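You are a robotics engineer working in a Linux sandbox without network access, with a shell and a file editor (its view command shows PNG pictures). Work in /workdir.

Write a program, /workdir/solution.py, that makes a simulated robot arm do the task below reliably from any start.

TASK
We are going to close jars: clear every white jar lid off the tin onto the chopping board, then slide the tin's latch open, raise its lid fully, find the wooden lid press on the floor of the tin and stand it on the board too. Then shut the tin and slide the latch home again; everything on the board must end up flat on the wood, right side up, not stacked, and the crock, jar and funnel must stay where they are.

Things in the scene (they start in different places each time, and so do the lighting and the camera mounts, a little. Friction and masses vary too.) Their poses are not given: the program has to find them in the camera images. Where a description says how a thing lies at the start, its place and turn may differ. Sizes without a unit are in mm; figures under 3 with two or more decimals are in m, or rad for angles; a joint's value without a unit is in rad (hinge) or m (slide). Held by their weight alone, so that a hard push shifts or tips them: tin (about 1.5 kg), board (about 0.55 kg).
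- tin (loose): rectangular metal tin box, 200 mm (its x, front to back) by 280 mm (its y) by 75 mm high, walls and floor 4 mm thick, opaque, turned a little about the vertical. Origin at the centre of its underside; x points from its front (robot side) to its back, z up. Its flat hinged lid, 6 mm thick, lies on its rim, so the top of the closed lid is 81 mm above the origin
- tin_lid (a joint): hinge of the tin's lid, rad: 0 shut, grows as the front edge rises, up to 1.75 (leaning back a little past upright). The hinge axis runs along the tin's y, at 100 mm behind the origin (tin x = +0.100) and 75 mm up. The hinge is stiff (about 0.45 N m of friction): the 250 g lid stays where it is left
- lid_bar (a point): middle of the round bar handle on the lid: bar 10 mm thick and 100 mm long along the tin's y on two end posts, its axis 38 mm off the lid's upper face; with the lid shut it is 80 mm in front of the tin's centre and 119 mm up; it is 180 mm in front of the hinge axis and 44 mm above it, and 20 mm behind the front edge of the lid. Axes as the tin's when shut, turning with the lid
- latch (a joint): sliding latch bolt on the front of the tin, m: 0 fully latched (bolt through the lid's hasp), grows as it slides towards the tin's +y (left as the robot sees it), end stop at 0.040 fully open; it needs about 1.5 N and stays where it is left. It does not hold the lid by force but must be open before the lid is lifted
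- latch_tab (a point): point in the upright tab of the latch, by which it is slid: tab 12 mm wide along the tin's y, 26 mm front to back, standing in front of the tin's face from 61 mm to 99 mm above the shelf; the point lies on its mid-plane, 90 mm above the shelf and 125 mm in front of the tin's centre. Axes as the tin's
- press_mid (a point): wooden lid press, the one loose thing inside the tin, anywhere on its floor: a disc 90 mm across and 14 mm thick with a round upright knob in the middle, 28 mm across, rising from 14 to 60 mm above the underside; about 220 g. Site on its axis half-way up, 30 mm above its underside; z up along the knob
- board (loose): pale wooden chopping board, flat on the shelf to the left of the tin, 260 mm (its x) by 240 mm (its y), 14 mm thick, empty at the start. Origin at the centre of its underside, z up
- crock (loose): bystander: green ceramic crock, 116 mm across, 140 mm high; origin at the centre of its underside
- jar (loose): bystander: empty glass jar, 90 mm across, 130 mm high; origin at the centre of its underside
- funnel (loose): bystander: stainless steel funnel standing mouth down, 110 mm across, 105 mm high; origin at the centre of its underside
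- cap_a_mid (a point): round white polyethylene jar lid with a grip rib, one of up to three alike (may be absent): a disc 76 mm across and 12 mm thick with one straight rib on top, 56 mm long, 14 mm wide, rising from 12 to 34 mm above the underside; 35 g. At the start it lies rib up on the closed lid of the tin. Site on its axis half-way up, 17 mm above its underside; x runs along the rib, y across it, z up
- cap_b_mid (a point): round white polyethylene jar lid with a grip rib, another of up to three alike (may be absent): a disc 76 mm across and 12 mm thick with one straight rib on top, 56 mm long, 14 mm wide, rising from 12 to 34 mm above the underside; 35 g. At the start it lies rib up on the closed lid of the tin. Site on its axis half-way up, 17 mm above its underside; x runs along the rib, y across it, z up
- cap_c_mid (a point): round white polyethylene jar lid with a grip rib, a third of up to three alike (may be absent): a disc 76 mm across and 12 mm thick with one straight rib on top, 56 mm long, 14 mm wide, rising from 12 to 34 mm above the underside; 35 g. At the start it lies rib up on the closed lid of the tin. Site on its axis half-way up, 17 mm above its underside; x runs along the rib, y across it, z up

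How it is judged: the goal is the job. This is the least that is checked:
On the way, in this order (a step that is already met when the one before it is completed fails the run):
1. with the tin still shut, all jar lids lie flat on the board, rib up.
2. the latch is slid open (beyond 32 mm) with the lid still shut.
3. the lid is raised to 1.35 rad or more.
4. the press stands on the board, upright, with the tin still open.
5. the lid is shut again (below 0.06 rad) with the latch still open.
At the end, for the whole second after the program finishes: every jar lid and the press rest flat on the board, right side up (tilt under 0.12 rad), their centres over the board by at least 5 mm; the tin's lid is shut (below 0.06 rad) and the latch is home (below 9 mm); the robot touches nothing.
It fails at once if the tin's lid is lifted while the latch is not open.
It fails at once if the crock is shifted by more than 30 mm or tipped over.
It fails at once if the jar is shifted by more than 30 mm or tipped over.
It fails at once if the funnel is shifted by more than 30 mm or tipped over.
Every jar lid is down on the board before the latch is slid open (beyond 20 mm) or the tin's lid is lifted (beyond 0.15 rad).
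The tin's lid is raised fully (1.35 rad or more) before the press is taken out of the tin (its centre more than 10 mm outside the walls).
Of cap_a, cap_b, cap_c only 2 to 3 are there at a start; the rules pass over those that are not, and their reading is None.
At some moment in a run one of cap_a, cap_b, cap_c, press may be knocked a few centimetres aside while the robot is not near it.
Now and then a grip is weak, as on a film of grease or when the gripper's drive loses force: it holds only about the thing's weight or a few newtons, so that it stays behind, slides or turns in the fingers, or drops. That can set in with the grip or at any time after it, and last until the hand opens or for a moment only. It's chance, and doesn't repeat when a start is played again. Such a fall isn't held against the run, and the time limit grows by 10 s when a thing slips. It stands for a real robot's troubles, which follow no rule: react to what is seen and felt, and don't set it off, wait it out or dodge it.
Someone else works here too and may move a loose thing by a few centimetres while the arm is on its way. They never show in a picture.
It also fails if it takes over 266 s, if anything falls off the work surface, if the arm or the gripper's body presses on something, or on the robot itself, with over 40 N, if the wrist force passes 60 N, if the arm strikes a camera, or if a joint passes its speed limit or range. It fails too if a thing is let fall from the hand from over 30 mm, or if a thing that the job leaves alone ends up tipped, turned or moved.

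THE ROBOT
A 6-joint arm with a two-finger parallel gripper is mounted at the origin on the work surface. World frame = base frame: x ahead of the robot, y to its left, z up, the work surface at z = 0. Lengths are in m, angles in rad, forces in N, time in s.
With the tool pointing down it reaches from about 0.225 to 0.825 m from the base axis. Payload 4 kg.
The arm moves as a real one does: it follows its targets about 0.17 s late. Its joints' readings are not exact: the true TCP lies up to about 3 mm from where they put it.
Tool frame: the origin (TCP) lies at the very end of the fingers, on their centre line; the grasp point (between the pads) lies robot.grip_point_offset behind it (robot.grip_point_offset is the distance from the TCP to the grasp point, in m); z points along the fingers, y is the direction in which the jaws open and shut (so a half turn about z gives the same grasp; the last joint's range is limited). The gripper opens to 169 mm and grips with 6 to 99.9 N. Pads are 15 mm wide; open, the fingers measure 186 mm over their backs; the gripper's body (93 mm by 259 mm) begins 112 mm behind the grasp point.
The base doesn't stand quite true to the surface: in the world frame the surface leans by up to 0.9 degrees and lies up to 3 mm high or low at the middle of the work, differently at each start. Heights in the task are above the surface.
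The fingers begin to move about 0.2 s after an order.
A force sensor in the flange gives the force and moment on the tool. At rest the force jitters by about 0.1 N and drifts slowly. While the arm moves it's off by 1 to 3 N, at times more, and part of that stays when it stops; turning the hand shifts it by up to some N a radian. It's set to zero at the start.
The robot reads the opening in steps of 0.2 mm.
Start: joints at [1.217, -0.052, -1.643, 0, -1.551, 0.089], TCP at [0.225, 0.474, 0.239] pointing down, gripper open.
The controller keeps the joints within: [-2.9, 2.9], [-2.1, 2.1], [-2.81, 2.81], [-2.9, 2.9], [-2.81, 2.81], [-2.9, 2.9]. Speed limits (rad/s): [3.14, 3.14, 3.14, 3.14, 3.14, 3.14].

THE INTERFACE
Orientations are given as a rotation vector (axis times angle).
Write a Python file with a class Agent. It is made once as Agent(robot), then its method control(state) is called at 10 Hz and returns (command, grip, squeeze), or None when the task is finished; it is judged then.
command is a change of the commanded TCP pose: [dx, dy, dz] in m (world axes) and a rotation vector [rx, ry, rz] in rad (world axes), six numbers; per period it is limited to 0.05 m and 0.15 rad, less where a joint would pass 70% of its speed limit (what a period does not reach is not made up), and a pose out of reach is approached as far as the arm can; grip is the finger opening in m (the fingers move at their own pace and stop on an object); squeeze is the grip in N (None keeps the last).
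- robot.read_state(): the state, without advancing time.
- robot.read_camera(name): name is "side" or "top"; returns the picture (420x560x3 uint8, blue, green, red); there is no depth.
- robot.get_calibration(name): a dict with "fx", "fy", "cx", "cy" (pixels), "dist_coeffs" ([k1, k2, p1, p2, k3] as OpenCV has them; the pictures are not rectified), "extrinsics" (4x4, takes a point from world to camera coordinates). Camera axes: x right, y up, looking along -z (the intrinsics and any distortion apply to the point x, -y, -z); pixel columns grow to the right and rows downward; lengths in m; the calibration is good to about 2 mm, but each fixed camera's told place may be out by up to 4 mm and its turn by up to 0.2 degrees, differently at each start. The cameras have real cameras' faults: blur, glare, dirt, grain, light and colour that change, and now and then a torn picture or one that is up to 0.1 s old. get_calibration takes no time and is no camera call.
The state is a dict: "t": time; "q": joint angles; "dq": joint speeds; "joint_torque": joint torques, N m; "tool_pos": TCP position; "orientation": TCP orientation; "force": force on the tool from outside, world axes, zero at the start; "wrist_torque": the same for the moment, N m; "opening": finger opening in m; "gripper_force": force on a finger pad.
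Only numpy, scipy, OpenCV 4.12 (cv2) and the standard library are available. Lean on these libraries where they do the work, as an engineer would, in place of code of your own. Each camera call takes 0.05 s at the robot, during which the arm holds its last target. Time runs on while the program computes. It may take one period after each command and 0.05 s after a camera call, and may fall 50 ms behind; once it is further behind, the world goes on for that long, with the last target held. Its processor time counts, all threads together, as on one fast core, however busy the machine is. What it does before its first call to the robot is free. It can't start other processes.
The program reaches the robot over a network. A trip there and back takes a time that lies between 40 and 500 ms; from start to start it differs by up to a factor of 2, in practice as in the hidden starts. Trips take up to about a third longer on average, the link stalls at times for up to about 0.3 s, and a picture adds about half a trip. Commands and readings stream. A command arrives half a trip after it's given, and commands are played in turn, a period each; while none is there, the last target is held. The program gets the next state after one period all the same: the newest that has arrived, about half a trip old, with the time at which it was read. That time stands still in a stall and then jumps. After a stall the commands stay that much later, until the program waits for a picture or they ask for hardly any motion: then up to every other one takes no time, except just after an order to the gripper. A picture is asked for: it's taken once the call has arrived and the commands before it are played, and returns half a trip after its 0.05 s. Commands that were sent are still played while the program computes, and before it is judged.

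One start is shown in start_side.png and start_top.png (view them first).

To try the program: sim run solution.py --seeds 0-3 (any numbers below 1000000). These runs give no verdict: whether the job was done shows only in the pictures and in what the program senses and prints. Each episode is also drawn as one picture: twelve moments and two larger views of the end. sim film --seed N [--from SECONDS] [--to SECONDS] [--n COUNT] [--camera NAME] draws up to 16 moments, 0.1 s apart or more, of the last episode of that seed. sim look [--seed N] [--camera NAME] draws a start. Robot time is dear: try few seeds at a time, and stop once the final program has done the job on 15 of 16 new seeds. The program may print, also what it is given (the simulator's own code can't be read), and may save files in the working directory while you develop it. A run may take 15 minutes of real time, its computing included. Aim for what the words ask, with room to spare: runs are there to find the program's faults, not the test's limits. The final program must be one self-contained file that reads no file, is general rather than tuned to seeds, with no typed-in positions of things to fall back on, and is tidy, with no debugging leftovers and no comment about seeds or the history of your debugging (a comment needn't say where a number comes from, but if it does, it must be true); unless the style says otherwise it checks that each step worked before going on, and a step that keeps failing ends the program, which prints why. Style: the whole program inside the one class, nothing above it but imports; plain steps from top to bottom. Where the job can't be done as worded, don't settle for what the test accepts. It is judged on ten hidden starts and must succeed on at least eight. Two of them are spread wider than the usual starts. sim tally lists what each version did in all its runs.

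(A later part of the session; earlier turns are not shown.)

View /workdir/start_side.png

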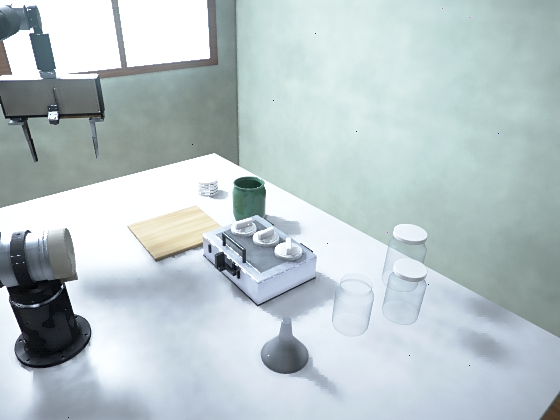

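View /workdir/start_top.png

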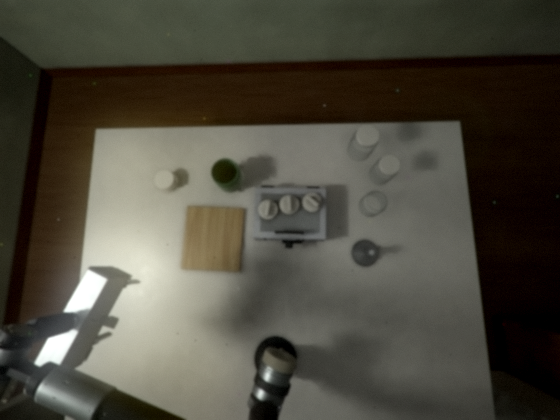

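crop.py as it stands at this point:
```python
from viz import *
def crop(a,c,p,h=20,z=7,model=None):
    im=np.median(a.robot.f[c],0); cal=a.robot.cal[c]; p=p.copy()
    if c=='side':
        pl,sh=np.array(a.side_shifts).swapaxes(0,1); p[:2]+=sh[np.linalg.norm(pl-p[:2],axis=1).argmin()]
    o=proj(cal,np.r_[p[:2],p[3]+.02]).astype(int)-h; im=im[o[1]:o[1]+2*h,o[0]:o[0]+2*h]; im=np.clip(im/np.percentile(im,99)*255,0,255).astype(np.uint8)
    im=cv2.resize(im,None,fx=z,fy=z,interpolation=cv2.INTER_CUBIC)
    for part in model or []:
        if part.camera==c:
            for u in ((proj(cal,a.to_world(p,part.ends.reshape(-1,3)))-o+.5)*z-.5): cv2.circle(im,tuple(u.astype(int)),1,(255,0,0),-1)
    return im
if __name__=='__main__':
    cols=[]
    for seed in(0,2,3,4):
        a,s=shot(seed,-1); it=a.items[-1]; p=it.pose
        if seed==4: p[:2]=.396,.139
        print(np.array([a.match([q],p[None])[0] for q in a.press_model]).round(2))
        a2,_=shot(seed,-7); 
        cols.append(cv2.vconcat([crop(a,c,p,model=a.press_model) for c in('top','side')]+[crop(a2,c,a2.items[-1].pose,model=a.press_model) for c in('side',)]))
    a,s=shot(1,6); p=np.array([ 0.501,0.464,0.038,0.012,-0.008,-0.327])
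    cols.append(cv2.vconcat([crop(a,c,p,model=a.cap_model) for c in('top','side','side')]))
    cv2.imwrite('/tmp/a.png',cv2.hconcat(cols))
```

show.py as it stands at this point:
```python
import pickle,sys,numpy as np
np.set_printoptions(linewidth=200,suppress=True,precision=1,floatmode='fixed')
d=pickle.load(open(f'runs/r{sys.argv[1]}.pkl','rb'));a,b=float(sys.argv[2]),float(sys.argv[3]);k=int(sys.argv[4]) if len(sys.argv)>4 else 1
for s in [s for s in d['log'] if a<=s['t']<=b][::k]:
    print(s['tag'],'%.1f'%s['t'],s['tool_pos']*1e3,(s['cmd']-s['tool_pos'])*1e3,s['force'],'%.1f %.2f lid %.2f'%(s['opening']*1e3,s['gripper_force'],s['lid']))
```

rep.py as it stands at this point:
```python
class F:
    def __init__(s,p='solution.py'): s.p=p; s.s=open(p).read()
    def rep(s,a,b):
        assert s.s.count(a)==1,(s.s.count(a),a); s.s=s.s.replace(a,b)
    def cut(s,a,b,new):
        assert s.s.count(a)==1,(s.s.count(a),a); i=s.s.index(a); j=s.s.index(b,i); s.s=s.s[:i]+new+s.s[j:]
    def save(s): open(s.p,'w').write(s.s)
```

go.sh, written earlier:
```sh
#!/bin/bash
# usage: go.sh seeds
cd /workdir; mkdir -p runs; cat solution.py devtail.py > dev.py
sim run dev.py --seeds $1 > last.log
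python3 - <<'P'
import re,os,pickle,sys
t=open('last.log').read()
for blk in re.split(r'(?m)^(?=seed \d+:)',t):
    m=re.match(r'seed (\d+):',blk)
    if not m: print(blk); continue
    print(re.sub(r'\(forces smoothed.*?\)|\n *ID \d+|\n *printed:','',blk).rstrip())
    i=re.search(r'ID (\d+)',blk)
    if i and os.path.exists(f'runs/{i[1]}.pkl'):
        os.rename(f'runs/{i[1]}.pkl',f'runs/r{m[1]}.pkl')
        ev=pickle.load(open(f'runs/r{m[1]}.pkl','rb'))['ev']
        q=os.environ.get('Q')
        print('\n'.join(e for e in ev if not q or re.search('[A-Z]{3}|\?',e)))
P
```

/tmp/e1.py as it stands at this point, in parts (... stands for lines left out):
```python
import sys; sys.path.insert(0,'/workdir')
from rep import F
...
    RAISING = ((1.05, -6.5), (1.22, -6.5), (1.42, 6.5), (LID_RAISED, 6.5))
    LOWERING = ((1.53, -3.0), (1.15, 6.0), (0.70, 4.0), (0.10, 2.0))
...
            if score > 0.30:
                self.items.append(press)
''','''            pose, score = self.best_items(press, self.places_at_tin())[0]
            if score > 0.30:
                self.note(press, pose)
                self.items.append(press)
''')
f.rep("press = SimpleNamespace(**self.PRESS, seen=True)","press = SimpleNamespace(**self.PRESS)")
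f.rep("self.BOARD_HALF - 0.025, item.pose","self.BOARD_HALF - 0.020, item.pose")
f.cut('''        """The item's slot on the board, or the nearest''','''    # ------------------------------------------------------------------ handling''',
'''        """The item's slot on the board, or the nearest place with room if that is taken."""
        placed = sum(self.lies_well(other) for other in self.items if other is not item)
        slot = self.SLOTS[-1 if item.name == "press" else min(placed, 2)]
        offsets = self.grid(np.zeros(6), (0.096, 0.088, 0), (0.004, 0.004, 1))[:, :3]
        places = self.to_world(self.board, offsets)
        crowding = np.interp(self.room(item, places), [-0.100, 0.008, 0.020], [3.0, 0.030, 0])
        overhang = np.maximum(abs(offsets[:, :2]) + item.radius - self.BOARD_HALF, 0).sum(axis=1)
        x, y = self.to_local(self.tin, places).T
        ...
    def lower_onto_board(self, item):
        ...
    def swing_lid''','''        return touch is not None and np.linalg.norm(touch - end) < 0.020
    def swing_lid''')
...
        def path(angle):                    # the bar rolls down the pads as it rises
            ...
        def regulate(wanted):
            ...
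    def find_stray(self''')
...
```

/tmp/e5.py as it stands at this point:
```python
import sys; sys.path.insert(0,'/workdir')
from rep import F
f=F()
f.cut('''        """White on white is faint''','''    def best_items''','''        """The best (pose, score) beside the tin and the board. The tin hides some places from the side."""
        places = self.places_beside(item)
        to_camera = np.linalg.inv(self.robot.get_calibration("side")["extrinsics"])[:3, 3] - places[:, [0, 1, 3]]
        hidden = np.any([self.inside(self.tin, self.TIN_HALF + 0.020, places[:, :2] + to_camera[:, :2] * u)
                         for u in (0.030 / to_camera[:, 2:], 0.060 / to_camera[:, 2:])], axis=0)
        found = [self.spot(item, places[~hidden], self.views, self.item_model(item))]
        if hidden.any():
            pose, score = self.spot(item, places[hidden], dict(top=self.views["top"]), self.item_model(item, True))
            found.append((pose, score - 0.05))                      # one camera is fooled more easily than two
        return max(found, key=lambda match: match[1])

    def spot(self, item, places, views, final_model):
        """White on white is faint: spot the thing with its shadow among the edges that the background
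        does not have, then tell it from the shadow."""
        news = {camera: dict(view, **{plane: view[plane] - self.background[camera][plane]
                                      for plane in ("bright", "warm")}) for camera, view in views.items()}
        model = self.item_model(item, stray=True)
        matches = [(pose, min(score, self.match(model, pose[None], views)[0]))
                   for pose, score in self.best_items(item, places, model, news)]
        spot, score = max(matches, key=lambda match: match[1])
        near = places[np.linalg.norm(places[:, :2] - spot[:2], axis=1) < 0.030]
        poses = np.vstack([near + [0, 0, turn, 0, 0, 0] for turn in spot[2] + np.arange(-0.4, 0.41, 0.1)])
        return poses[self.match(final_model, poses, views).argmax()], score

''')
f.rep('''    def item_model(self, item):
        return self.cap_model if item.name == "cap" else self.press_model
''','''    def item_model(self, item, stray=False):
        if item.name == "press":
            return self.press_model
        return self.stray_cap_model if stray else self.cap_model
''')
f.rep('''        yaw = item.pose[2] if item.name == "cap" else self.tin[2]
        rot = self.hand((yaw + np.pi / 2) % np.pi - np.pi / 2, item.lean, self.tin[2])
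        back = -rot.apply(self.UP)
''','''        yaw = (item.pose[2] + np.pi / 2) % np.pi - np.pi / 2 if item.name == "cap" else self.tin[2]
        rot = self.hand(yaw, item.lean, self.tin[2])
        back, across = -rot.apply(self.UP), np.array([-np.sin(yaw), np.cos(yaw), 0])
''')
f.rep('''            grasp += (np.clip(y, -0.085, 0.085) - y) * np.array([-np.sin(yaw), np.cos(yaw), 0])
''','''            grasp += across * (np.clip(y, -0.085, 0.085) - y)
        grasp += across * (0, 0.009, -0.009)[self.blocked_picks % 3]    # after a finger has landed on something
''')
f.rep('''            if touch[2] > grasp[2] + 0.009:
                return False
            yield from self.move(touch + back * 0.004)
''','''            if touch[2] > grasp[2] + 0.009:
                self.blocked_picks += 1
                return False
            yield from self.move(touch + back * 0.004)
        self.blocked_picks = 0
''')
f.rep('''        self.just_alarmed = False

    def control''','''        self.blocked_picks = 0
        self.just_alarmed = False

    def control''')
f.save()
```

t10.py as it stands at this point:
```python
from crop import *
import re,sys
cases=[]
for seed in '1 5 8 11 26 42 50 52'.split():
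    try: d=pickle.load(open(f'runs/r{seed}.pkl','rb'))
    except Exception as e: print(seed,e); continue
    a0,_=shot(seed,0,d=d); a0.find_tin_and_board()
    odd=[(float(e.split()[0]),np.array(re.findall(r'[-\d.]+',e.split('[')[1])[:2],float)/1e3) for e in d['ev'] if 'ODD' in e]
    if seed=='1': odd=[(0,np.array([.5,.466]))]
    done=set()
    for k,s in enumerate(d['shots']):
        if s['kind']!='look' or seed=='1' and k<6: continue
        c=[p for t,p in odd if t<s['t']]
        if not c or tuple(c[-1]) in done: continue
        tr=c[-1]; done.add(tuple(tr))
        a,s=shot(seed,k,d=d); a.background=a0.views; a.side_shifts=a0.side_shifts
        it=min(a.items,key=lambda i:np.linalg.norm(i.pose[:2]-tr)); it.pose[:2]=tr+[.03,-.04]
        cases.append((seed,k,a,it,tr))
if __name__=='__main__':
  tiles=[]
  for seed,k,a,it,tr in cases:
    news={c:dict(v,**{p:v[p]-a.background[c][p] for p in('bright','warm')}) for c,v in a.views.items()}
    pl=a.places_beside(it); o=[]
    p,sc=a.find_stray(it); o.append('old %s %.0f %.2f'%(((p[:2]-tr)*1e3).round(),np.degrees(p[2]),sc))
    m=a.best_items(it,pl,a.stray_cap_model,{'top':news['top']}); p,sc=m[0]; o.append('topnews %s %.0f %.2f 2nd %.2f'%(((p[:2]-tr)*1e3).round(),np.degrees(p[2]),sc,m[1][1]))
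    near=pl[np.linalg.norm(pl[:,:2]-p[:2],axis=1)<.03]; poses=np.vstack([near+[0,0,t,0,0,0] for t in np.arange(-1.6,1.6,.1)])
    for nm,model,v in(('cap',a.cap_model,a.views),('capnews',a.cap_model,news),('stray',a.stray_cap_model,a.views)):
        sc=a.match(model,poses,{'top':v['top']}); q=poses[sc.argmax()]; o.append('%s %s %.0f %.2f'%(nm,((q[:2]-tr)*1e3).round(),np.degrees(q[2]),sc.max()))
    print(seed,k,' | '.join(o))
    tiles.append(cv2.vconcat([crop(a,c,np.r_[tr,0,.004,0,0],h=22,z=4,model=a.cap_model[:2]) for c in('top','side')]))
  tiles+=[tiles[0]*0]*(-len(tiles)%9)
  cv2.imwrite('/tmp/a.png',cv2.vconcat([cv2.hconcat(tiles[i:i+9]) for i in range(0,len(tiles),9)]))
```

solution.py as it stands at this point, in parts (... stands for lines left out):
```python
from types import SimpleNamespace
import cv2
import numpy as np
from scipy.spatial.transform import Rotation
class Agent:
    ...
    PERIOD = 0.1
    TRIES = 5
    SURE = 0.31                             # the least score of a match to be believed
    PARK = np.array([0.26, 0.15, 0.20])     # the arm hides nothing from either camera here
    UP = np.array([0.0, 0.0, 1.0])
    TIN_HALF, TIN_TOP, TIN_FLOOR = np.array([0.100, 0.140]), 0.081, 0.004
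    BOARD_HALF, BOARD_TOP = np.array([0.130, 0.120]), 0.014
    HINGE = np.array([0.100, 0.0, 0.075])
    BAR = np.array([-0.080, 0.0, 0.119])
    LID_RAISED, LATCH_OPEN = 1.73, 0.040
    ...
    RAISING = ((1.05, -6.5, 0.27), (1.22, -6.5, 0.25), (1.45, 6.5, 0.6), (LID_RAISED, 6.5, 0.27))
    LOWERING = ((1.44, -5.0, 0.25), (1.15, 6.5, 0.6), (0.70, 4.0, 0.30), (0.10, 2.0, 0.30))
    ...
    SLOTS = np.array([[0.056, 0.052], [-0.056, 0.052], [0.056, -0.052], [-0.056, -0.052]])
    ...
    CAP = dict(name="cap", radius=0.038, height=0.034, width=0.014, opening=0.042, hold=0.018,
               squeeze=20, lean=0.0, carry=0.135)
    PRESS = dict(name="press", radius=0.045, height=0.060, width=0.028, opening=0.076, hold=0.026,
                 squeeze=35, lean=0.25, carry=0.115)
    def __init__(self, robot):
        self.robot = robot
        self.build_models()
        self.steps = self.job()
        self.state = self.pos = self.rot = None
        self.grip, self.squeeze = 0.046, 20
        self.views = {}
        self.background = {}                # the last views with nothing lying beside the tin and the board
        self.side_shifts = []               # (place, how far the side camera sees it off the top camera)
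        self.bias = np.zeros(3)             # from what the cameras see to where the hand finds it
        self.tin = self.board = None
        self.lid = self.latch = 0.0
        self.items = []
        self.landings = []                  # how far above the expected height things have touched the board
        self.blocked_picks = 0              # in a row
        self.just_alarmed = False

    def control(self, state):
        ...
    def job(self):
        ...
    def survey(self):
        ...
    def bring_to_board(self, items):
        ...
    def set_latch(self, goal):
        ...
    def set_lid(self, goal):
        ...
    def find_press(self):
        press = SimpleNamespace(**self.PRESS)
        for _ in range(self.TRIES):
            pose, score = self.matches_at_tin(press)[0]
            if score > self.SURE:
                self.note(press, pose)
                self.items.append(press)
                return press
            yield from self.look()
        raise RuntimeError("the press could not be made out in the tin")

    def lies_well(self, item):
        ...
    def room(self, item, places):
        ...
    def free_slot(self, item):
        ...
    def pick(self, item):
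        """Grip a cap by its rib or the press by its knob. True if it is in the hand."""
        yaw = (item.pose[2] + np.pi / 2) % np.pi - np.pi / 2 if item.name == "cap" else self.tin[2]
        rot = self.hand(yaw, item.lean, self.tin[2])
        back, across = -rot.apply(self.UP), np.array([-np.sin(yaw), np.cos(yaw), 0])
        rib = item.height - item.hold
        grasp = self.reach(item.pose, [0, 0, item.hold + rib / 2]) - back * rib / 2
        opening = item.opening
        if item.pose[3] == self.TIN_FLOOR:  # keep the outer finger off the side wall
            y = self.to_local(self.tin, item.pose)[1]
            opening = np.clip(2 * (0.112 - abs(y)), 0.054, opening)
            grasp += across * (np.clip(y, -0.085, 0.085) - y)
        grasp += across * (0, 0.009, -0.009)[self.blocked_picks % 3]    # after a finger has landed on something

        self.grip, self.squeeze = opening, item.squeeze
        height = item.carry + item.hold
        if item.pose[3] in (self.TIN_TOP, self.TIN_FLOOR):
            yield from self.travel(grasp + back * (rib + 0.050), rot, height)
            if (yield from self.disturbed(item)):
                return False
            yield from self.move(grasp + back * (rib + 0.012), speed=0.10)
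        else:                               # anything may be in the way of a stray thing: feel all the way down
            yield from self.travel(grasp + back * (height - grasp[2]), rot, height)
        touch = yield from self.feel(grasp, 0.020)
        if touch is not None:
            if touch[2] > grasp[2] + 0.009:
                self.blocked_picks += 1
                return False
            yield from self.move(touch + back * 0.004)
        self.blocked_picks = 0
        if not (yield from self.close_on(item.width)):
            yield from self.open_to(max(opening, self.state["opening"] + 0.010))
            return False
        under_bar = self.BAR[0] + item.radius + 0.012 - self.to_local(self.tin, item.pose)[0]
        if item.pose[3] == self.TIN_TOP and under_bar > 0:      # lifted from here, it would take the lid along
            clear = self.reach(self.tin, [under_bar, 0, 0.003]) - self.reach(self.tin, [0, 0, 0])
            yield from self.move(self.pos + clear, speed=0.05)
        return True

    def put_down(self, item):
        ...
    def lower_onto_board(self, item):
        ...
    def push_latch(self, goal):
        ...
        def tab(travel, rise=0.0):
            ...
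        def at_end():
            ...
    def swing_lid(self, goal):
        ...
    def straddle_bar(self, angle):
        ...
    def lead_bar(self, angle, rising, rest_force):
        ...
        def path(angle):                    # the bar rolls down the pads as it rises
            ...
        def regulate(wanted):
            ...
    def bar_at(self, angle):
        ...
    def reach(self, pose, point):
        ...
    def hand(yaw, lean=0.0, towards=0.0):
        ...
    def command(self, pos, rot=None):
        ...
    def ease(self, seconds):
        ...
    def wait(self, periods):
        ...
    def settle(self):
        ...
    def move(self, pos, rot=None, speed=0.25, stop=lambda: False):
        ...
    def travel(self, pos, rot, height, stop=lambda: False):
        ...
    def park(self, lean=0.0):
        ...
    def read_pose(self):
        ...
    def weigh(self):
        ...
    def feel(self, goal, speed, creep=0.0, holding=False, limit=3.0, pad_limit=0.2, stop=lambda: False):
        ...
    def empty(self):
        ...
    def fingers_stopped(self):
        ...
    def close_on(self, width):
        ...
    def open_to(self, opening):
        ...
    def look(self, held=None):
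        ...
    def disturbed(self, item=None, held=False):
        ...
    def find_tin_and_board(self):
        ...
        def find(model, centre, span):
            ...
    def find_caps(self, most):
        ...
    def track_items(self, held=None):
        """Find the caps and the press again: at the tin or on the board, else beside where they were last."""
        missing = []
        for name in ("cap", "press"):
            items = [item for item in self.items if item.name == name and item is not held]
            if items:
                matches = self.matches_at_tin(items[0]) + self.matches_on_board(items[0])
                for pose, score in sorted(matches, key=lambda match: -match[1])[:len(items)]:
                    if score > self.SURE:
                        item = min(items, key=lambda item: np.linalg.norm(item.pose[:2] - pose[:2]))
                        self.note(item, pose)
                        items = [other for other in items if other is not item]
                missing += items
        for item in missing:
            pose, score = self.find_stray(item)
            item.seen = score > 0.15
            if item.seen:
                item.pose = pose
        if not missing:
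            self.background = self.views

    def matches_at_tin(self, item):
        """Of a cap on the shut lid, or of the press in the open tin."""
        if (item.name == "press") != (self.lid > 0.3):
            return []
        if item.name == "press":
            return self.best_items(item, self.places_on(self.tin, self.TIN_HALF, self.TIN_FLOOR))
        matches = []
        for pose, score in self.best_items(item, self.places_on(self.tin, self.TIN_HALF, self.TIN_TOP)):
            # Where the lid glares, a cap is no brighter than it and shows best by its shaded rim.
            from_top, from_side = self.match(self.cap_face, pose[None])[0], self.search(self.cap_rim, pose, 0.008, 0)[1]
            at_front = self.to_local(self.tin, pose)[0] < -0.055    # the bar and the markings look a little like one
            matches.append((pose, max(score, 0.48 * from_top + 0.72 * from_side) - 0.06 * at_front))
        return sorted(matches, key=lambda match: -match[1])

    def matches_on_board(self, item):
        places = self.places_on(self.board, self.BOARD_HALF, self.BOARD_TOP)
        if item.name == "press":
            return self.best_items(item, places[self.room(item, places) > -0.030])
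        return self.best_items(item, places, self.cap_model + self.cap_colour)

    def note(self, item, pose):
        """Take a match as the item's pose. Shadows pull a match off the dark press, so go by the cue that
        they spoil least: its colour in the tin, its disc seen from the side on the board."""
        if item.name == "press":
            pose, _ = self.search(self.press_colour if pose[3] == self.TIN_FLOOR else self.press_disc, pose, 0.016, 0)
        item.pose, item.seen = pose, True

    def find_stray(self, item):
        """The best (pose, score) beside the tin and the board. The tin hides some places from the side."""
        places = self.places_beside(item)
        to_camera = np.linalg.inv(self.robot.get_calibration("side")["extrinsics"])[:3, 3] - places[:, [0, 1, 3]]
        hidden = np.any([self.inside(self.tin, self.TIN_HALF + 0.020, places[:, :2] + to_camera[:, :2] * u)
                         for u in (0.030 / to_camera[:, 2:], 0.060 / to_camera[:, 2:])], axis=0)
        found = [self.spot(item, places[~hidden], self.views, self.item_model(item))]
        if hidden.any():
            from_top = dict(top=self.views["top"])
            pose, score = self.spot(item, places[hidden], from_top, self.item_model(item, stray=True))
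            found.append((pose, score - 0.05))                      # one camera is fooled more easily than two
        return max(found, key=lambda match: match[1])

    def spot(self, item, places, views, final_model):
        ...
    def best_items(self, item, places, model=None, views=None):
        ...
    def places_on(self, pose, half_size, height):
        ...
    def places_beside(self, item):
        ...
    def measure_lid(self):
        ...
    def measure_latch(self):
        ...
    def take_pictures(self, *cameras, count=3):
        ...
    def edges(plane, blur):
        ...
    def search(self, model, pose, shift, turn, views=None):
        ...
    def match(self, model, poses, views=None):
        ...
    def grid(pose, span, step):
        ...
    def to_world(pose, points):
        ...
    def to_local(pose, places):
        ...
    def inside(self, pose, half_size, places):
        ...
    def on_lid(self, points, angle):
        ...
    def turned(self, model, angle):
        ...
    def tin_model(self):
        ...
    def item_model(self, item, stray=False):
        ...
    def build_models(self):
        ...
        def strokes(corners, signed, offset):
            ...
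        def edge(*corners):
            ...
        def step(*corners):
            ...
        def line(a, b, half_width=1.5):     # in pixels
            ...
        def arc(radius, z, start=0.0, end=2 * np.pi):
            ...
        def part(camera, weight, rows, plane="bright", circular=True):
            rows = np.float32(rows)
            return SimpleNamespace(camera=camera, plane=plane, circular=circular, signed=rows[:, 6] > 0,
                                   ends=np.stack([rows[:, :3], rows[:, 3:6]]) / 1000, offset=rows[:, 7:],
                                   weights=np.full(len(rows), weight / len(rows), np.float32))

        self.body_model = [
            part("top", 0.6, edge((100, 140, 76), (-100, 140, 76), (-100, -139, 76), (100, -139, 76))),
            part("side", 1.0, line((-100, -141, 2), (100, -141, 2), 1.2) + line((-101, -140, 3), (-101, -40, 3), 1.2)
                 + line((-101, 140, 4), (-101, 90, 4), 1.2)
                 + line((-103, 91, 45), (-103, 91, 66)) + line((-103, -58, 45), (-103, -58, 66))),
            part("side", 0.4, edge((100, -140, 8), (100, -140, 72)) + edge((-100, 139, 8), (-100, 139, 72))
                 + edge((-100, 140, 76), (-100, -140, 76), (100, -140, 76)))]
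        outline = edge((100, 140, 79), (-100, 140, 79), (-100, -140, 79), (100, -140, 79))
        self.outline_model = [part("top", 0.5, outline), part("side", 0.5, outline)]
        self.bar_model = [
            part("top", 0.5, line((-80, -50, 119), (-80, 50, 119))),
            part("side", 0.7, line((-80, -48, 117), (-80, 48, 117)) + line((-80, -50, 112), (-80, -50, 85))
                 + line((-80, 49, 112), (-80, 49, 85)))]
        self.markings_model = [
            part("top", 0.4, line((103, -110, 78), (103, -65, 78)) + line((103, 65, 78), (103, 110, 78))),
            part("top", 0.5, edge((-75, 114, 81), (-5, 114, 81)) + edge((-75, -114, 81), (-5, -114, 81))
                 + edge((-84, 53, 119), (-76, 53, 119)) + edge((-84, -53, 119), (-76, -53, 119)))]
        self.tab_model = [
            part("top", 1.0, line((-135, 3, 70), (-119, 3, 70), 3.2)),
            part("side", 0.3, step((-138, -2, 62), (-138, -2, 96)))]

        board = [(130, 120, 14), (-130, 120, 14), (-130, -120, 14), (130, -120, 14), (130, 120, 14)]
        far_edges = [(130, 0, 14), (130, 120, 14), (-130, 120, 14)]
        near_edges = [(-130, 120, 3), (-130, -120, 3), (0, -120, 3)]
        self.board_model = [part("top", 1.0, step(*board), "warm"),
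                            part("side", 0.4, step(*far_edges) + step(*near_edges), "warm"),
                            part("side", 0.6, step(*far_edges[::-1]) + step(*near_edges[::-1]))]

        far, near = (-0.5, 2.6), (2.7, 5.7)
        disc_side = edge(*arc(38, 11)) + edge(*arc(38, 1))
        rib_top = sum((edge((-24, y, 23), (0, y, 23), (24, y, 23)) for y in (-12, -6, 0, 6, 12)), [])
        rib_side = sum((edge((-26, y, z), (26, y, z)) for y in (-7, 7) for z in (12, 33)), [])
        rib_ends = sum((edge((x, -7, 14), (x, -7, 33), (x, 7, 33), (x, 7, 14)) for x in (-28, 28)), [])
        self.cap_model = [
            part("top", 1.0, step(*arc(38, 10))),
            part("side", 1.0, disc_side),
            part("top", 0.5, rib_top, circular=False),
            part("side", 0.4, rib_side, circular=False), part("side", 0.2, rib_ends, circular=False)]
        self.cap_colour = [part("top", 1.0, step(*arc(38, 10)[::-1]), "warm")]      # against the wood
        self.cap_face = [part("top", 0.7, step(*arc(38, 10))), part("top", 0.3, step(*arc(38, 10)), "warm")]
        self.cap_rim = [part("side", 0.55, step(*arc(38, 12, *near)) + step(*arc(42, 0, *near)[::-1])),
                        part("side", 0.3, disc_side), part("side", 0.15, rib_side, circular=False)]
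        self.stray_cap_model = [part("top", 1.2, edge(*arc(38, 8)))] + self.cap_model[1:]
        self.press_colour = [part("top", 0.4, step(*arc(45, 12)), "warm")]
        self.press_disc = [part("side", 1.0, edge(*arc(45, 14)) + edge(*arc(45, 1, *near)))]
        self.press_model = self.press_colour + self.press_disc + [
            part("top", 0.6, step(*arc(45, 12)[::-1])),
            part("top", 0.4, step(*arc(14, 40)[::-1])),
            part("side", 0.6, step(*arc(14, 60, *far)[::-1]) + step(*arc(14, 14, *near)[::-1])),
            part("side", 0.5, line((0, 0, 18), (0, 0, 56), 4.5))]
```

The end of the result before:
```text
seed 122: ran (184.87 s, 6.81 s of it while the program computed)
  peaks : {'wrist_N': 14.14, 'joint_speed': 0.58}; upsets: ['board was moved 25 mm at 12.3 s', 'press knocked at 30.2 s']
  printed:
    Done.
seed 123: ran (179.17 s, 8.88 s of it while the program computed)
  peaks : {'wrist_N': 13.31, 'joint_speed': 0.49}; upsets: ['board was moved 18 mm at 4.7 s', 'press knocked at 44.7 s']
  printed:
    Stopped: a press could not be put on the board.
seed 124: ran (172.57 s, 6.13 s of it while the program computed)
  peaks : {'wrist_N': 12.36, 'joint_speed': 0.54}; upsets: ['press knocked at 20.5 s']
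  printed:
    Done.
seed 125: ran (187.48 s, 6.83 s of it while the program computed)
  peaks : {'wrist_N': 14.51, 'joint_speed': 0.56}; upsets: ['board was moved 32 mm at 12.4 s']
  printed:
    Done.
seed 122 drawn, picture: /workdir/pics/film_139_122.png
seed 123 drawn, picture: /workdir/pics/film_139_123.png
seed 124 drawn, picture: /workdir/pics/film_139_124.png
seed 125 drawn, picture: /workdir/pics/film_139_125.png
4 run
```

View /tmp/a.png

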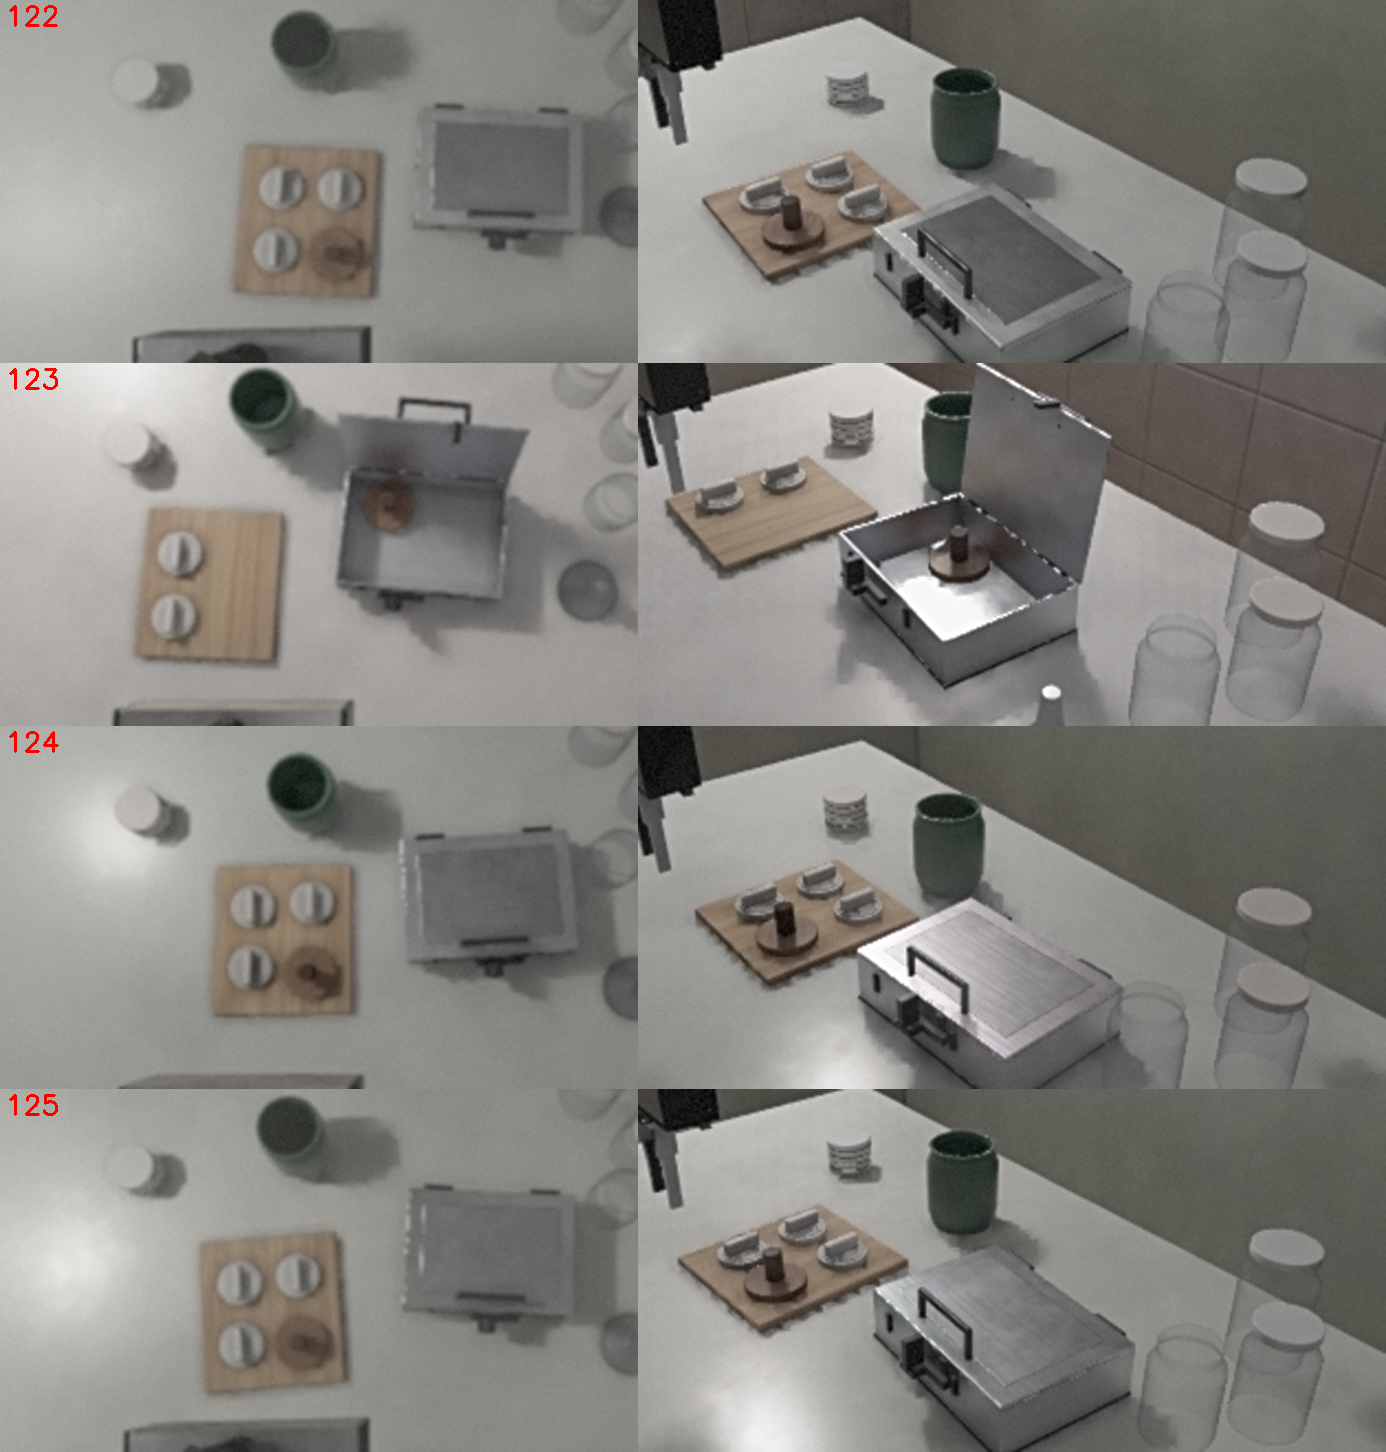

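```bash
cd /workdir && ./go.sh 123 | sed -n 1,70p
```

```text

seed 123: ran (166.42 s, 8.71 s of it while the program computed)
  peaks : {'wrist_N': 12.03, 'joint_speed': 0.49}; upsets: ['board was moved 18 mm at 4.8 s', 'press knocked at 44.5 s']
    Stopped: a press could not be put on the board.
seed 123 drawn, picture: /workdir/pics/film_140_123.png
1 run
2.0 survey 0 tin (544 -67 -4 0) board (440 315 -1 0) lid 0.00 latch -0 c(573 16 13 81) c(579 -143 16 81)
10.4   grip 14.2 19.1N 
14.5 DISTURBED 2
19.6 look 3 tin (544 -68 -5 0) board (456 306 -2 0) lid 0.00 latch -0 c(573 16 13 81) c(580 -143 15 81)
25.3   touch look from goal [-0.2 -0.2 16.1] op 14.2
31.4 look 5 tin (544 -67 -5 0) board (456 306 -3 0) lid 0.00 latch -0 c(510 361 2 14) c(579 -143 16 81)
38.1   grip 13.8 20.0N 
45.8   touch put from goal [-0.3 -0.4 16.1] op 13.8
51.5 look 8 tin (544 -68 -5 0) board (456 306 -3 0) lid 0.01 latch -0 c(510 360 3 14) c(402 366 -2 14)
61.9   touch latch from goal [ -2.2 -13.2  -0.6] op 44.0
67.4 look 10 tin (544 -66 -5 0) board (456 306 -3 0) lid 0.00 latch 37 c(510 360 3 14) c(402 366 -2 14)
76.5   touch lid from goal [-15.5   1.7  -2.5] op 40.0
78.3   grip 9.1 6.0N 
82.4   leg tin [-5.  1.  0.] F [-3.1  1.2 -4.3]
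84.3   leg tin [ 0. -1. -5.] F [-2.9  0.7 -8.2]
85.5   leg tin [0. 0. 0.] F [-3.7  1.6  5.3]
89.4   bias [-3.7  0.3  0. ] shift [4.  0.5]
93.9 look 12 tin (540 -68 -5 0) board (456 306 -3 0) lid 1.72 latch 38 c(510 360 3 14) c(402 366 -2 14)
97.0 DISTURBED 13
97.0 PICK FAILED
101.8 look 14 tin (540 -68 -5 0) board (456 306 -2 0) lid 1.72 latch 38 c(510 361 2 14) c(402 366 -2 14) p(584 -3 0 4)
108.7   grip 24.6 34.3N BAD
109.5 PICK FAILED
114.9 look 16 tin (540 -68 -5 0) board (456 306 -3 0) lid 1.72 latch 39 c(510 361 2 14) c(402 366 -2 14) p(585 2 0 4)
117.9 DISTURBED 17
117.9 PICK FAILED
122.7 look 18 tin (540 -68 -5 0) board (456 306 -2 0) lid 1.71 latch 38 c(510 360 3 14) c(402 366 -4 14) p(584 1 0 4)
129.4   grip 24.6 34.3N BAD
130.4 PICK FAILED
135.9 look 20 tin (540 -68 -5 0) board (456 306 -3 0) lid 1.71 latch 39 c(510 361 2 14) c(402 366 -4 14) p(585 3 0 4)
138.9 DISTURBED 21
138.9 PICK FAILED
143.7 look 22 tin (540 -68 -5 0) board (456 306 -3 0) lid 1.71 latch 38 c(510 361 2 14) c(402 366 -2 14) p(583 0 0 4)
150.6   grip 23.5 33.4N BAD
151.6 PICK FAILED
157.2 look 24 tin (540 -68 -5 0) board (456 306 -2 0) lid 1.72 latch 39 c(510 360 3 14) c(402 366 -2 14) p(583 -2 0 4)
160.2 DISTURBED 25
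160.2 PICK FAILED
165.0 look 26 tin (540 -68 -5 0) board (456 306 -3 0) lid 1.71 latch 38 c(510 361 2 14) c(402 366 -2 14) p(583 1 0 4)
```

```bash
cd /workdir && cat > t24.py <<'EOF'
from crop import *
from types import SimpleNamespace as NS
a,s=shot(123,14); P=a.items[-1]; p=P.pose; M=a.press_model
print(a.to_local(a.tin,p),a.side_shifts)
for name,m in dict(all=M,warm=M[:1],sd=M[1:2],dark=M[2:3],knob=M[3:4],sk=M[4:5],sl=M[5:]).items():
    q,sc=a.search(m,p,.024,0); print(name,((q-p)[:2]*1e3).round(),round(sc,2))
print(a.matches_at_tin(P)[0])
cv2.imwrite('/tmp/a.png',cv2.hconcat([crop(a,c,p,h=30,z=10,model=M[:2]+M[4:]) for c in('top','side')]))
EOF
python3 t24.py; python3 show.py 123 105 109.6 3
```

View /tmp/a.png

```text
[0.038 0.069] [(array([ 0.544, -0.067]), array([0.004, 0.001])), (array([0.44 , 0.315]), array([0.005, 0.006]))]
all [12. -4.] 0.37
warm [0. 0.] 0.57
sd [13. -3.] 0.51
dark [11.  3.] 0.58
knob [  2. -16.] 0.37
sk [  2. -18.] 0.24
sl [  8. -10.] 0.57
(array([ 0.596, -0.007,  0.   ,  0.004,  0.   ,  0.   ]), np.float32(0.37101418))
pick 105.0 [572.6  -1.4  75.0] [ 1.0 -0.1 -1.9] [ 2.3 -1.5  0.6] 75.9 0.00 lid 1.72
pick 105.3 [572.8  -1.4  74.0] [ 2.3 -0.3 -6.7] [ 2.2 -1.8  0.5] 75.9 0.00 lid 1.72
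pick 105.7 [574.1  -1.5  68.6] [ 2.6 -0.3 -7.1] [ 2.5 -1.5 -0.0] 75.9 0.00 lid 1.72
pick 106.0 [575.5  -1.7  62.8] [ 2.5 -0.3 -7.1] [ 2.7 -2.1  0.4] 75.9 0.00 lid 1.72
pick 106.2 [577.0  -1.8  57.0] [ 2.5 -0.3 -7.1] [ 3.5 -1.3  0.2] 75.9 0.00 lid 1.72
pick 106.5 [578.5  -2.0  51.4] [ 2.6 -0.3 -7.3] [ 2.7 -2.1 -0.2] 75.9 0.00 lid 1.72
pick 106.8 [580.0  -2.1  45.4] [ 2.5 -0.3 -7.1] [ 2.8 -1.7  0.4] 75.9 0.00 lid 1.72
pick 107.2 [581.4  -2.3  39.6] [ 2.6 -0.3 -7.2] [ 2.7 -1.7 -0.1] 75.9 0.00 lid 1.72
pick 107.5 [582.9  -2.4  33.9] [ 1.6 -0.2 -3.4] [ 2.4 -2.1  0.6] 75.9 0.00 lid 1.72
pick 107.8 [583.8  -2.5  30.4] [ 0.7 -0.1  0.1] [ 3.0 -1.6  0.8] 75.9 0.00 lid 1.72
pick 108.0 [583.9  -2.5  30.3] [ 0.6 -0.1  0.2] [ 3.2 -1.5  0.4] 75.9 0.00 lid 1.72
pick 108.3 [583.9  -2.5  30.3] [ 0.6 -0.1  0.2] [ 2.8 -1.8  0.8] 44.4 0.00 lid 1.72
pick 108.7 [583.9  -2.7  30.3] [0.6 0.1 0.3] [ 2.9 -1.6  0.2] 24.6 34.31 lid 1.72
pick 108.9 [583.9  -2.7  30.3] [0.6 0.1 0.2] [ 3.0 -1.5  0.2] 24.6 34.31 lid 1.72
pick 109.2 [583.9  -2.6  30.3] [0.6 0.1 0.3] [ 2.8 -1.9  0.5] 73.3 0.00 lid 1.72
look 109.5 [583.9  -2.6  30.3] [0.6 0.1 3.1] [ 2.6 -1.4  0.7] 75.9 0.00 lid 1.72
```

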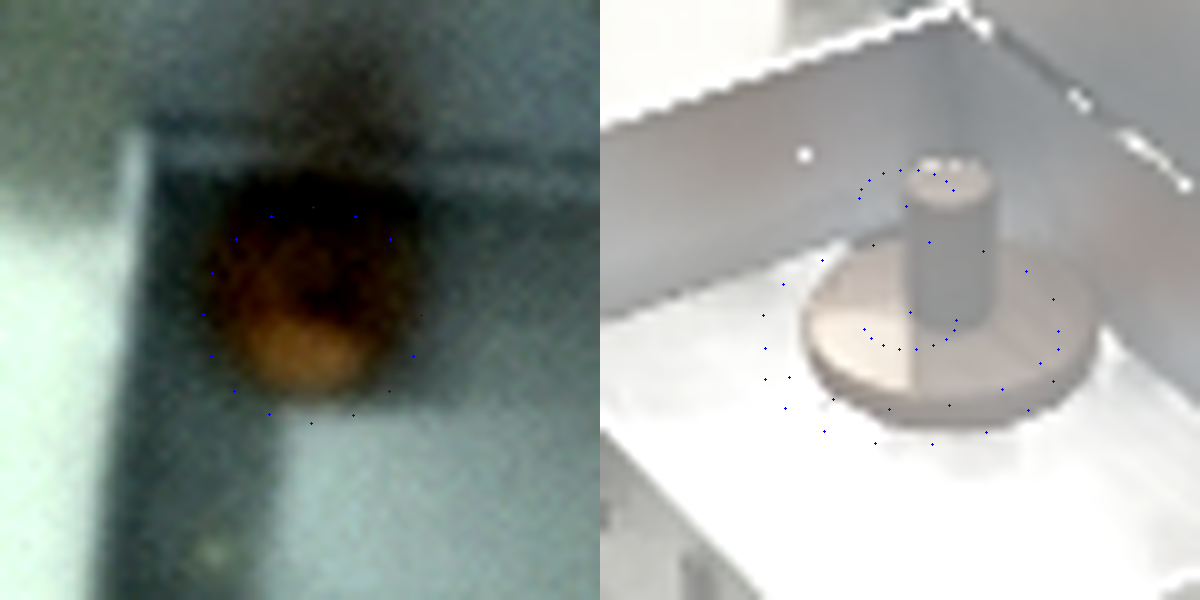

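```bash
cd /workdir && cat > t25.py <<'EOF'
from crop import *
from types import SimpleNamespace as NS
def W(m,k): return NS(**{**vars(m),'weights':m.weights/m.weights.sum()*k})
tiles=[]
for seed in [0,2,4,32,33,34,35,38,39,40,41,42,43,44,45,46,47,48,49,51,117,123]:
    d=pickle.load(open(f'runs/r{seed}.pkl','rb'))
    k=[k for k,s in enumerate(d['shots']) if s['kind']=='look' and s['after']['lid']>1.55]
    if not k: continue
    a,s=shot(seed,k[0],d=d); it=NS(**a.PRESS); M=a.press_model; p0,sc=a.matches_at_tin(it)[0]
    p=a.search(M[:1],p0,.016,0)[0]; o=[]
    for name,m in dict(all=M,wl=[W(M[0],1),W(M[5],.5)],wl1=[W(M[0],1),W(M[5],1)],wld=[W(M[0],1),W(M[5],.5),W(M[1],.3)]).items():
        q,_=a.search(m,p0,.016,0); o.append('%s %3.0f %3.0f |'%(name,*((q-p)[:2]*1e3)))
        if name=='wl': b=q
    print(seed,'%.2f'%sc,(a.to_local(a.tin,p)*1e3).round(),*o)
    tiles.append(cv2.vconcat([crop(a,c,b,h=20,z=4,model=M[:2]+M[4:5]) for c in('top','side')]))
tiles+=[tiles[0]*0]*(-len(tiles)%8)
cv2.imwrite('/tmp/a.png',cv2.vconcat([cv2.hconcat(tiles[i:i+8]) for i in range(0,len(tiles),8)]))
EOF
python3 t25.py
```

View /tmp/a.png

```text
0 0.50 [ 2. 73.] all   3  -3 | wl   2  -6 | wl1   1  -8 | wld   3  -4 |
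2 0.40 [-47.  61.] all  -6  -8 | wl  -4  -4 | wl1  -6  -5 | wld   2   1 |
4 0.57 [32. 11.] all  -1 -10 | wl   2  -6 | wl1  -2  -8 | wld  -0  -6 |
32 0.68 [-9.  6.] all   1  -1 | wl   0  -1 | wl1   0  -1 | wld   1   0 |
33 0.58 [-31.   3.] all   3  -4 | wl   3  -5 | wl1   2  -5 | wld   3  -4 |
34 0.59 [-5. 79.] all   2  -5 | wl   4  -2 | wl1   4  -2 | wld   2  -4 |
35 0.58 [29. 70.] all  -3  -6 | wl  -2  -5 | wl1  -3  -5 | wld  -2  -5 |
38 0.59 [-4. -2.] all  -3  -5 | wl   1  -2 | wl1   1  -2 | wld   1  -2 |
39 0.58 [43. 33.] all  -3  -6 | wl   1  -2 | wl1   1  -2 | wld  -1  -4 |
40 0.62 [ 7. 40.] all   2  -4 | wl   2  -4 | wl1   2  -5 | wld   2  -4 |
41 0.54 [-14.  22.] all  -3  -6 | wl   0  -1 | wl1   0  -1 | wld   1  -1 |
43 0.64 [-8. -6.] all   0  -4 | wl   1  -2 | wl1  -0  -3 | wld   1  -4 |
44 0.47 [32. 80.] all  -5 -12 | wl   3  -2 | wl1  -1  -6 | wld  -1  -6 |
45 0.60 [-14.  30.] all   4  -4 | wl   2  -5 | wl1   1  -7 | wld   5  -2 |
46 0.44 [ 1. 34.] all  -6  -4 | wl  -1  -1 | wl1  -1  -1 | wld  -2  -2 |
47 0.58 [ -4. -58.] all   1  -1 | wl   0  -2 | wl1  -0  -3 | wld   0  -2 |
48 0.63 [ 20. -49.] all   1  -5 | wl   2  -4 | wl1   0  -6 | wld   2  -4 |
49 0.54 [  1. -63.] all   0  -2 | wl   2  -3 | wl1   2  -3 | wld   3  -2 |
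51 0.62 [-6. -2.] all  -2  -5 | wl   4   3 | wl1   4   3 | wld  -3  -3 |
117 0.45 [-29.   4.] all  -2  -2 | wl  -1   0 | wl1  -3   0 | wld  -2  -1 |
123 0.37 [39. 70.] all  12  -5 | wl  12  -6 | wl1  12  -5 | wld  12  -5 |
```

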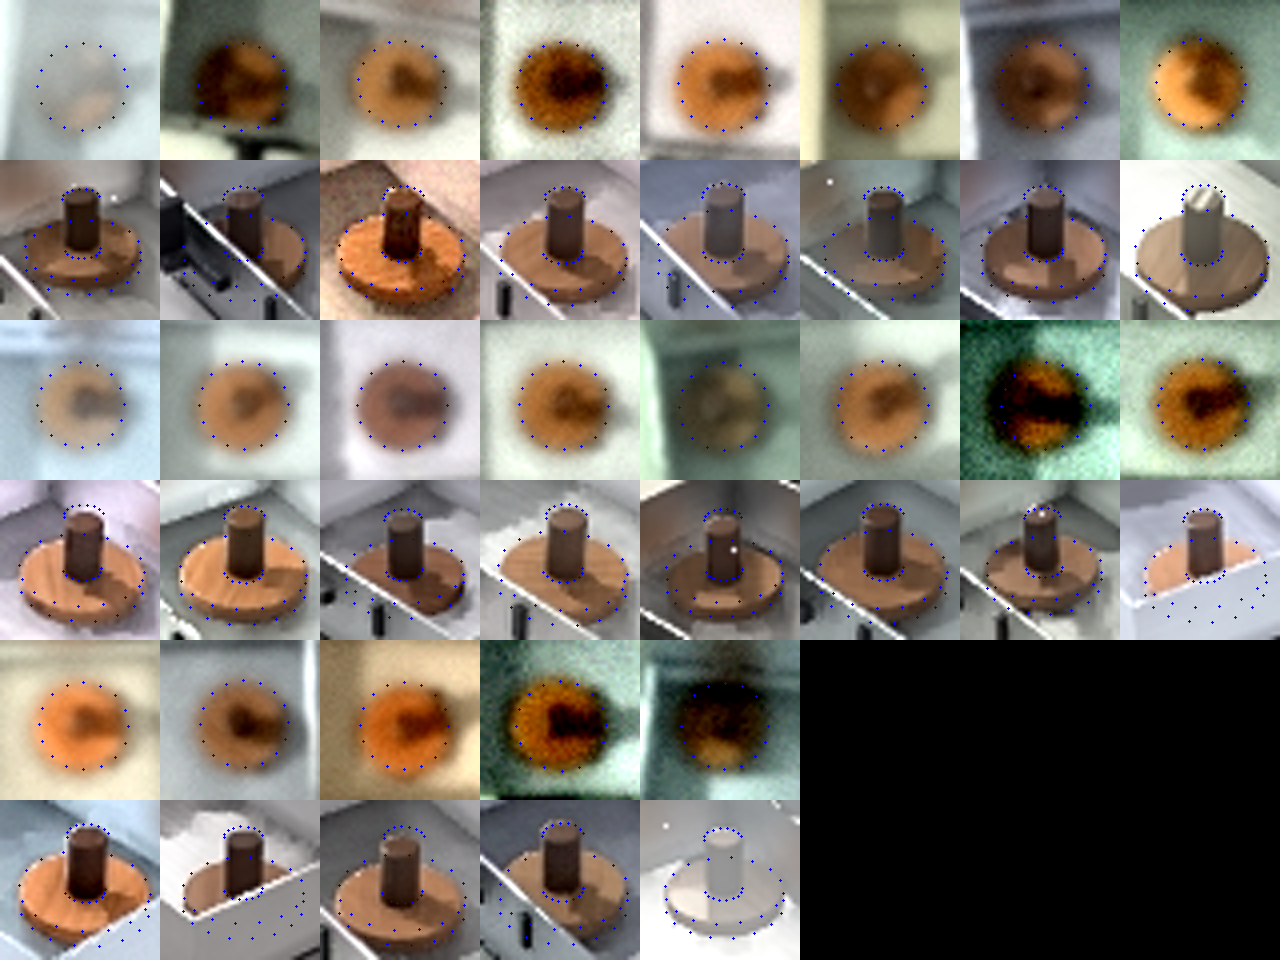

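```bash
cd /workdir && cp solution.py v9.py && python3 - <<'EOF'
from rep import F
f=F()
f.cut("    def note(self, item, pose):","    def find_stray","")
f.rep('''                        self.note(item, pose)
''','''                        item.pose, item.seen = pose, True
''')
f.rep('''        press = SimpleNamespace(**self.PRESS)
        for _ in range(self.TRIES):
            pose, score = self.matches_at_tin(press)[0]
            if score > self.SURE:
                self.note(press, pose)
''','''        press = SimpleNamespace(**self.PRESS, seen=True)
        for _ in range(self.TRIES):
            press.pose, score = self.matches_at_tin(press)[0]
            if score > self.SURE:
''')
f.rep('''            return self.best_items(item, self.places_on(self.tin, self.TIN_HALF, self.TIN_FLOOR))
''','''            return self.best_items(item, self.places_on(self.tin, self.TIN_HALF, self.TIN_FLOOR), self.press_in_tin)
''')
f.rep('''        if item.name == "press":
            return self.best_items(item, places[self.room(item, places) > -0.030])
        return self.best_items(item, places, self.cap_model + self.cap_colour)
''','''        if item.name == "cap":
            return self.best_items(item, places, self.cap_model + self.cap_colour)
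        pose, score = self.best_items(item, places[self.room(item, places) > -0.030])[0]
        return [(self.search(self.press_disc, pose, 0.016, 0)[0], score)]   # from the top its shadow misleads
''')
f.cut('''        self.press_colour = ''','''            part("top", 0.6, step(*arc(45, 12)[::-1])),''','''        wood, knob = step(*arc(45, 12)), line((0, 0, 18), (0, 0, 56), 4.5)
        self.press_in_tin = [part("top", 1.0, wood, "warm"), part("side", 0.5, knob)]   # least spoilt by shadows
        self.press_disc = [part("side", 1.0, edge(*arc(45, 14)) + edge(*arc(45, 1, *near)))]
        self.press_model = self.press_disc + [
            part("top", 0.4, wood, "warm"),
''')
f.rep('''part("side", 0.5, line((0, 0, 18), (0, 0, 56), 4.5))]''','''part("side", 0.5, knob)]''')
f.rep('''        self.blocked_picks = 0              # in a row
''','''        self.blocked = self.askew = 0       # picks in a row with a finger landing on something, or gripping badly
''')
f.rep('''        back, across = -rot.apply(self.UP), np.array([-np.sin(yaw), np.cos(yaw), 0])
''','''        back = -rot.apply(self.UP)
        along, across = np.array([[np.cos(yaw), np.sin(yaw), 0], [-np.sin(yaw), np.cos(yaw), 0]])
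''')
f.rep('''        grasp += across * (0, 0.009, -0.009)[self.blocked_picks % 3]    # after a finger has landed on something
''','''        aside = (0, 0.009, -0.009)          # where the pictures have misled, try beside what they show
        grasp += across * aside[self.blocked % 3] + along * aside[self.askew % 3]
''')
f.rep("                self.blocked_picks += 1\n","                self.blocked += 1\n")
f.rep('''        self.blocked_picks = 0
        if not (yield from self.close_on(item.width)):
''','''        if not (yield from self.close_on(item.width)):
            self.askew += self.state["opening"] < item.width - 0.002
''')
f.rep('''        under_bar = self.BAR[0]''','''        self.blocked = self.askew = 0
        under_bar = self.BAR[0]''')
f.rep("or gripping badly","or closing too far")
f.save()
EOF
awk 'length>120' solution.py; grep -n "note(\|press_colour\|blocked_picks" solution.py; cat > t26.py <<'EOF'
from crop import *
from types import SimpleNamespace as NS
for seed in [0,2,4,32,33,34,35,38,39,40,41,42,43,44,45,46,47,48,49,51,117,123]:
    d=pickle.load(open(f'runs/r{seed}.pkl','rb'))
    ks=[k for k,s in enumerate(d['shots']) if s['kind']=='look' and s['after']['lid']>1.55]
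    if not ks: continue
    a,s=shot(seed,ks[0],d=d); it=NS(**a.PRESS); r=a.matches_at_tin(it); w=a.search(a.press_in_tin[:1],r[0][0],.02,0)[0]
    a2,_=shot(seed,ks[-1],d=d); P=a2.items[-1]; o=''
    if P.name=='press' and P.pose[3]==.014 and len(a2.items)>1:
        b=a2.matches_on_board(P)[0]; o='empty %.2f board %.2f %s'%(a2.matches_at_tin(it)[0][1],b[1],((b[0]-P.pose)[:2]*1e3).round())
    print(seed,'%.2f 2nd %.2f'%(r[0][1],r[1][1]),((r[0][0]-w)[:2]*1e3).round(),o)
EOF
python3 t26.py
```

```text
0 0.49 2nd 0.26 [ 2. -5.] empty 0.27 board 0.52 [-1. -3.]
2 0.74 2nd 0.16 [-4. -4.] empty 0.23 board 0.54 [0. 1.]
4 0.77 2nd 0.27 [ 1. -6.] empty 0.25 board 0.47 [ 5. 18.]
32 0.82 2nd 0.26 [ 0. -1.] empty 0.27 board 0.56 [2. 4.]
33 0.79 2nd 0.23 [ 3. -4.] empty 0.26 board 0.61 [2. 4.]
34 0.76 2nd 0.15 [ 4. -2.] 
35 0.79 2nd 0.17 [-2. -4.] empty 0.16 board 0.56 [2. 6.]
38 0.77 2nd 0.14 [ 1. -2.] empty 0.12 board 0.56 [1. 3.]
39 0.72 2nd 0.25 [ 0. -2.] empty 0.24 board 0.54 [2. 4.]
40 0.77 2nd 0.26 [ 2. -4.] empty 0.26 board 0.59 [0. 4.]
41 0.74 2nd 0.22 [ 0. -2.] empty 0.25 board 0.52 [3. 5.]
43 0.80 2nd 0.33 [ 1. -2.] empty 0.21 board 0.58 [2. 3.]
44 0.67 2nd 0.20 [-0. -5.] empty 0.20 board 0.48 [ 5. 15.]
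45 0.75 2nd 0.15 [ 1. -6.] empty 0.20 board 0.61 [1. 1.]
46 0.63 2nd 0.15 [-1. -1.] empty 0.20 board 0.43 [ 8. 17.]
47 0.82 2nd 0.24 [ 0. -2.] empty 0.22 board 0.50 [0. 0.]
48 0.80 2nd 0.26 [ 2. -4.] 
49 0.80 2nd 0.26 [ 3. -3.] empty 0.27 board 0.55 [0. 0.]
51 0.79 2nd 0.26 [4. 3.] empty 0.25 board 0.57 [0. 0.]
117 0.80 2nd 0.19 [-1.  0.] empty 0.22 board 0.59 [0. 0.]
123 0.47 2nd 0.10 [11. -6.]
```

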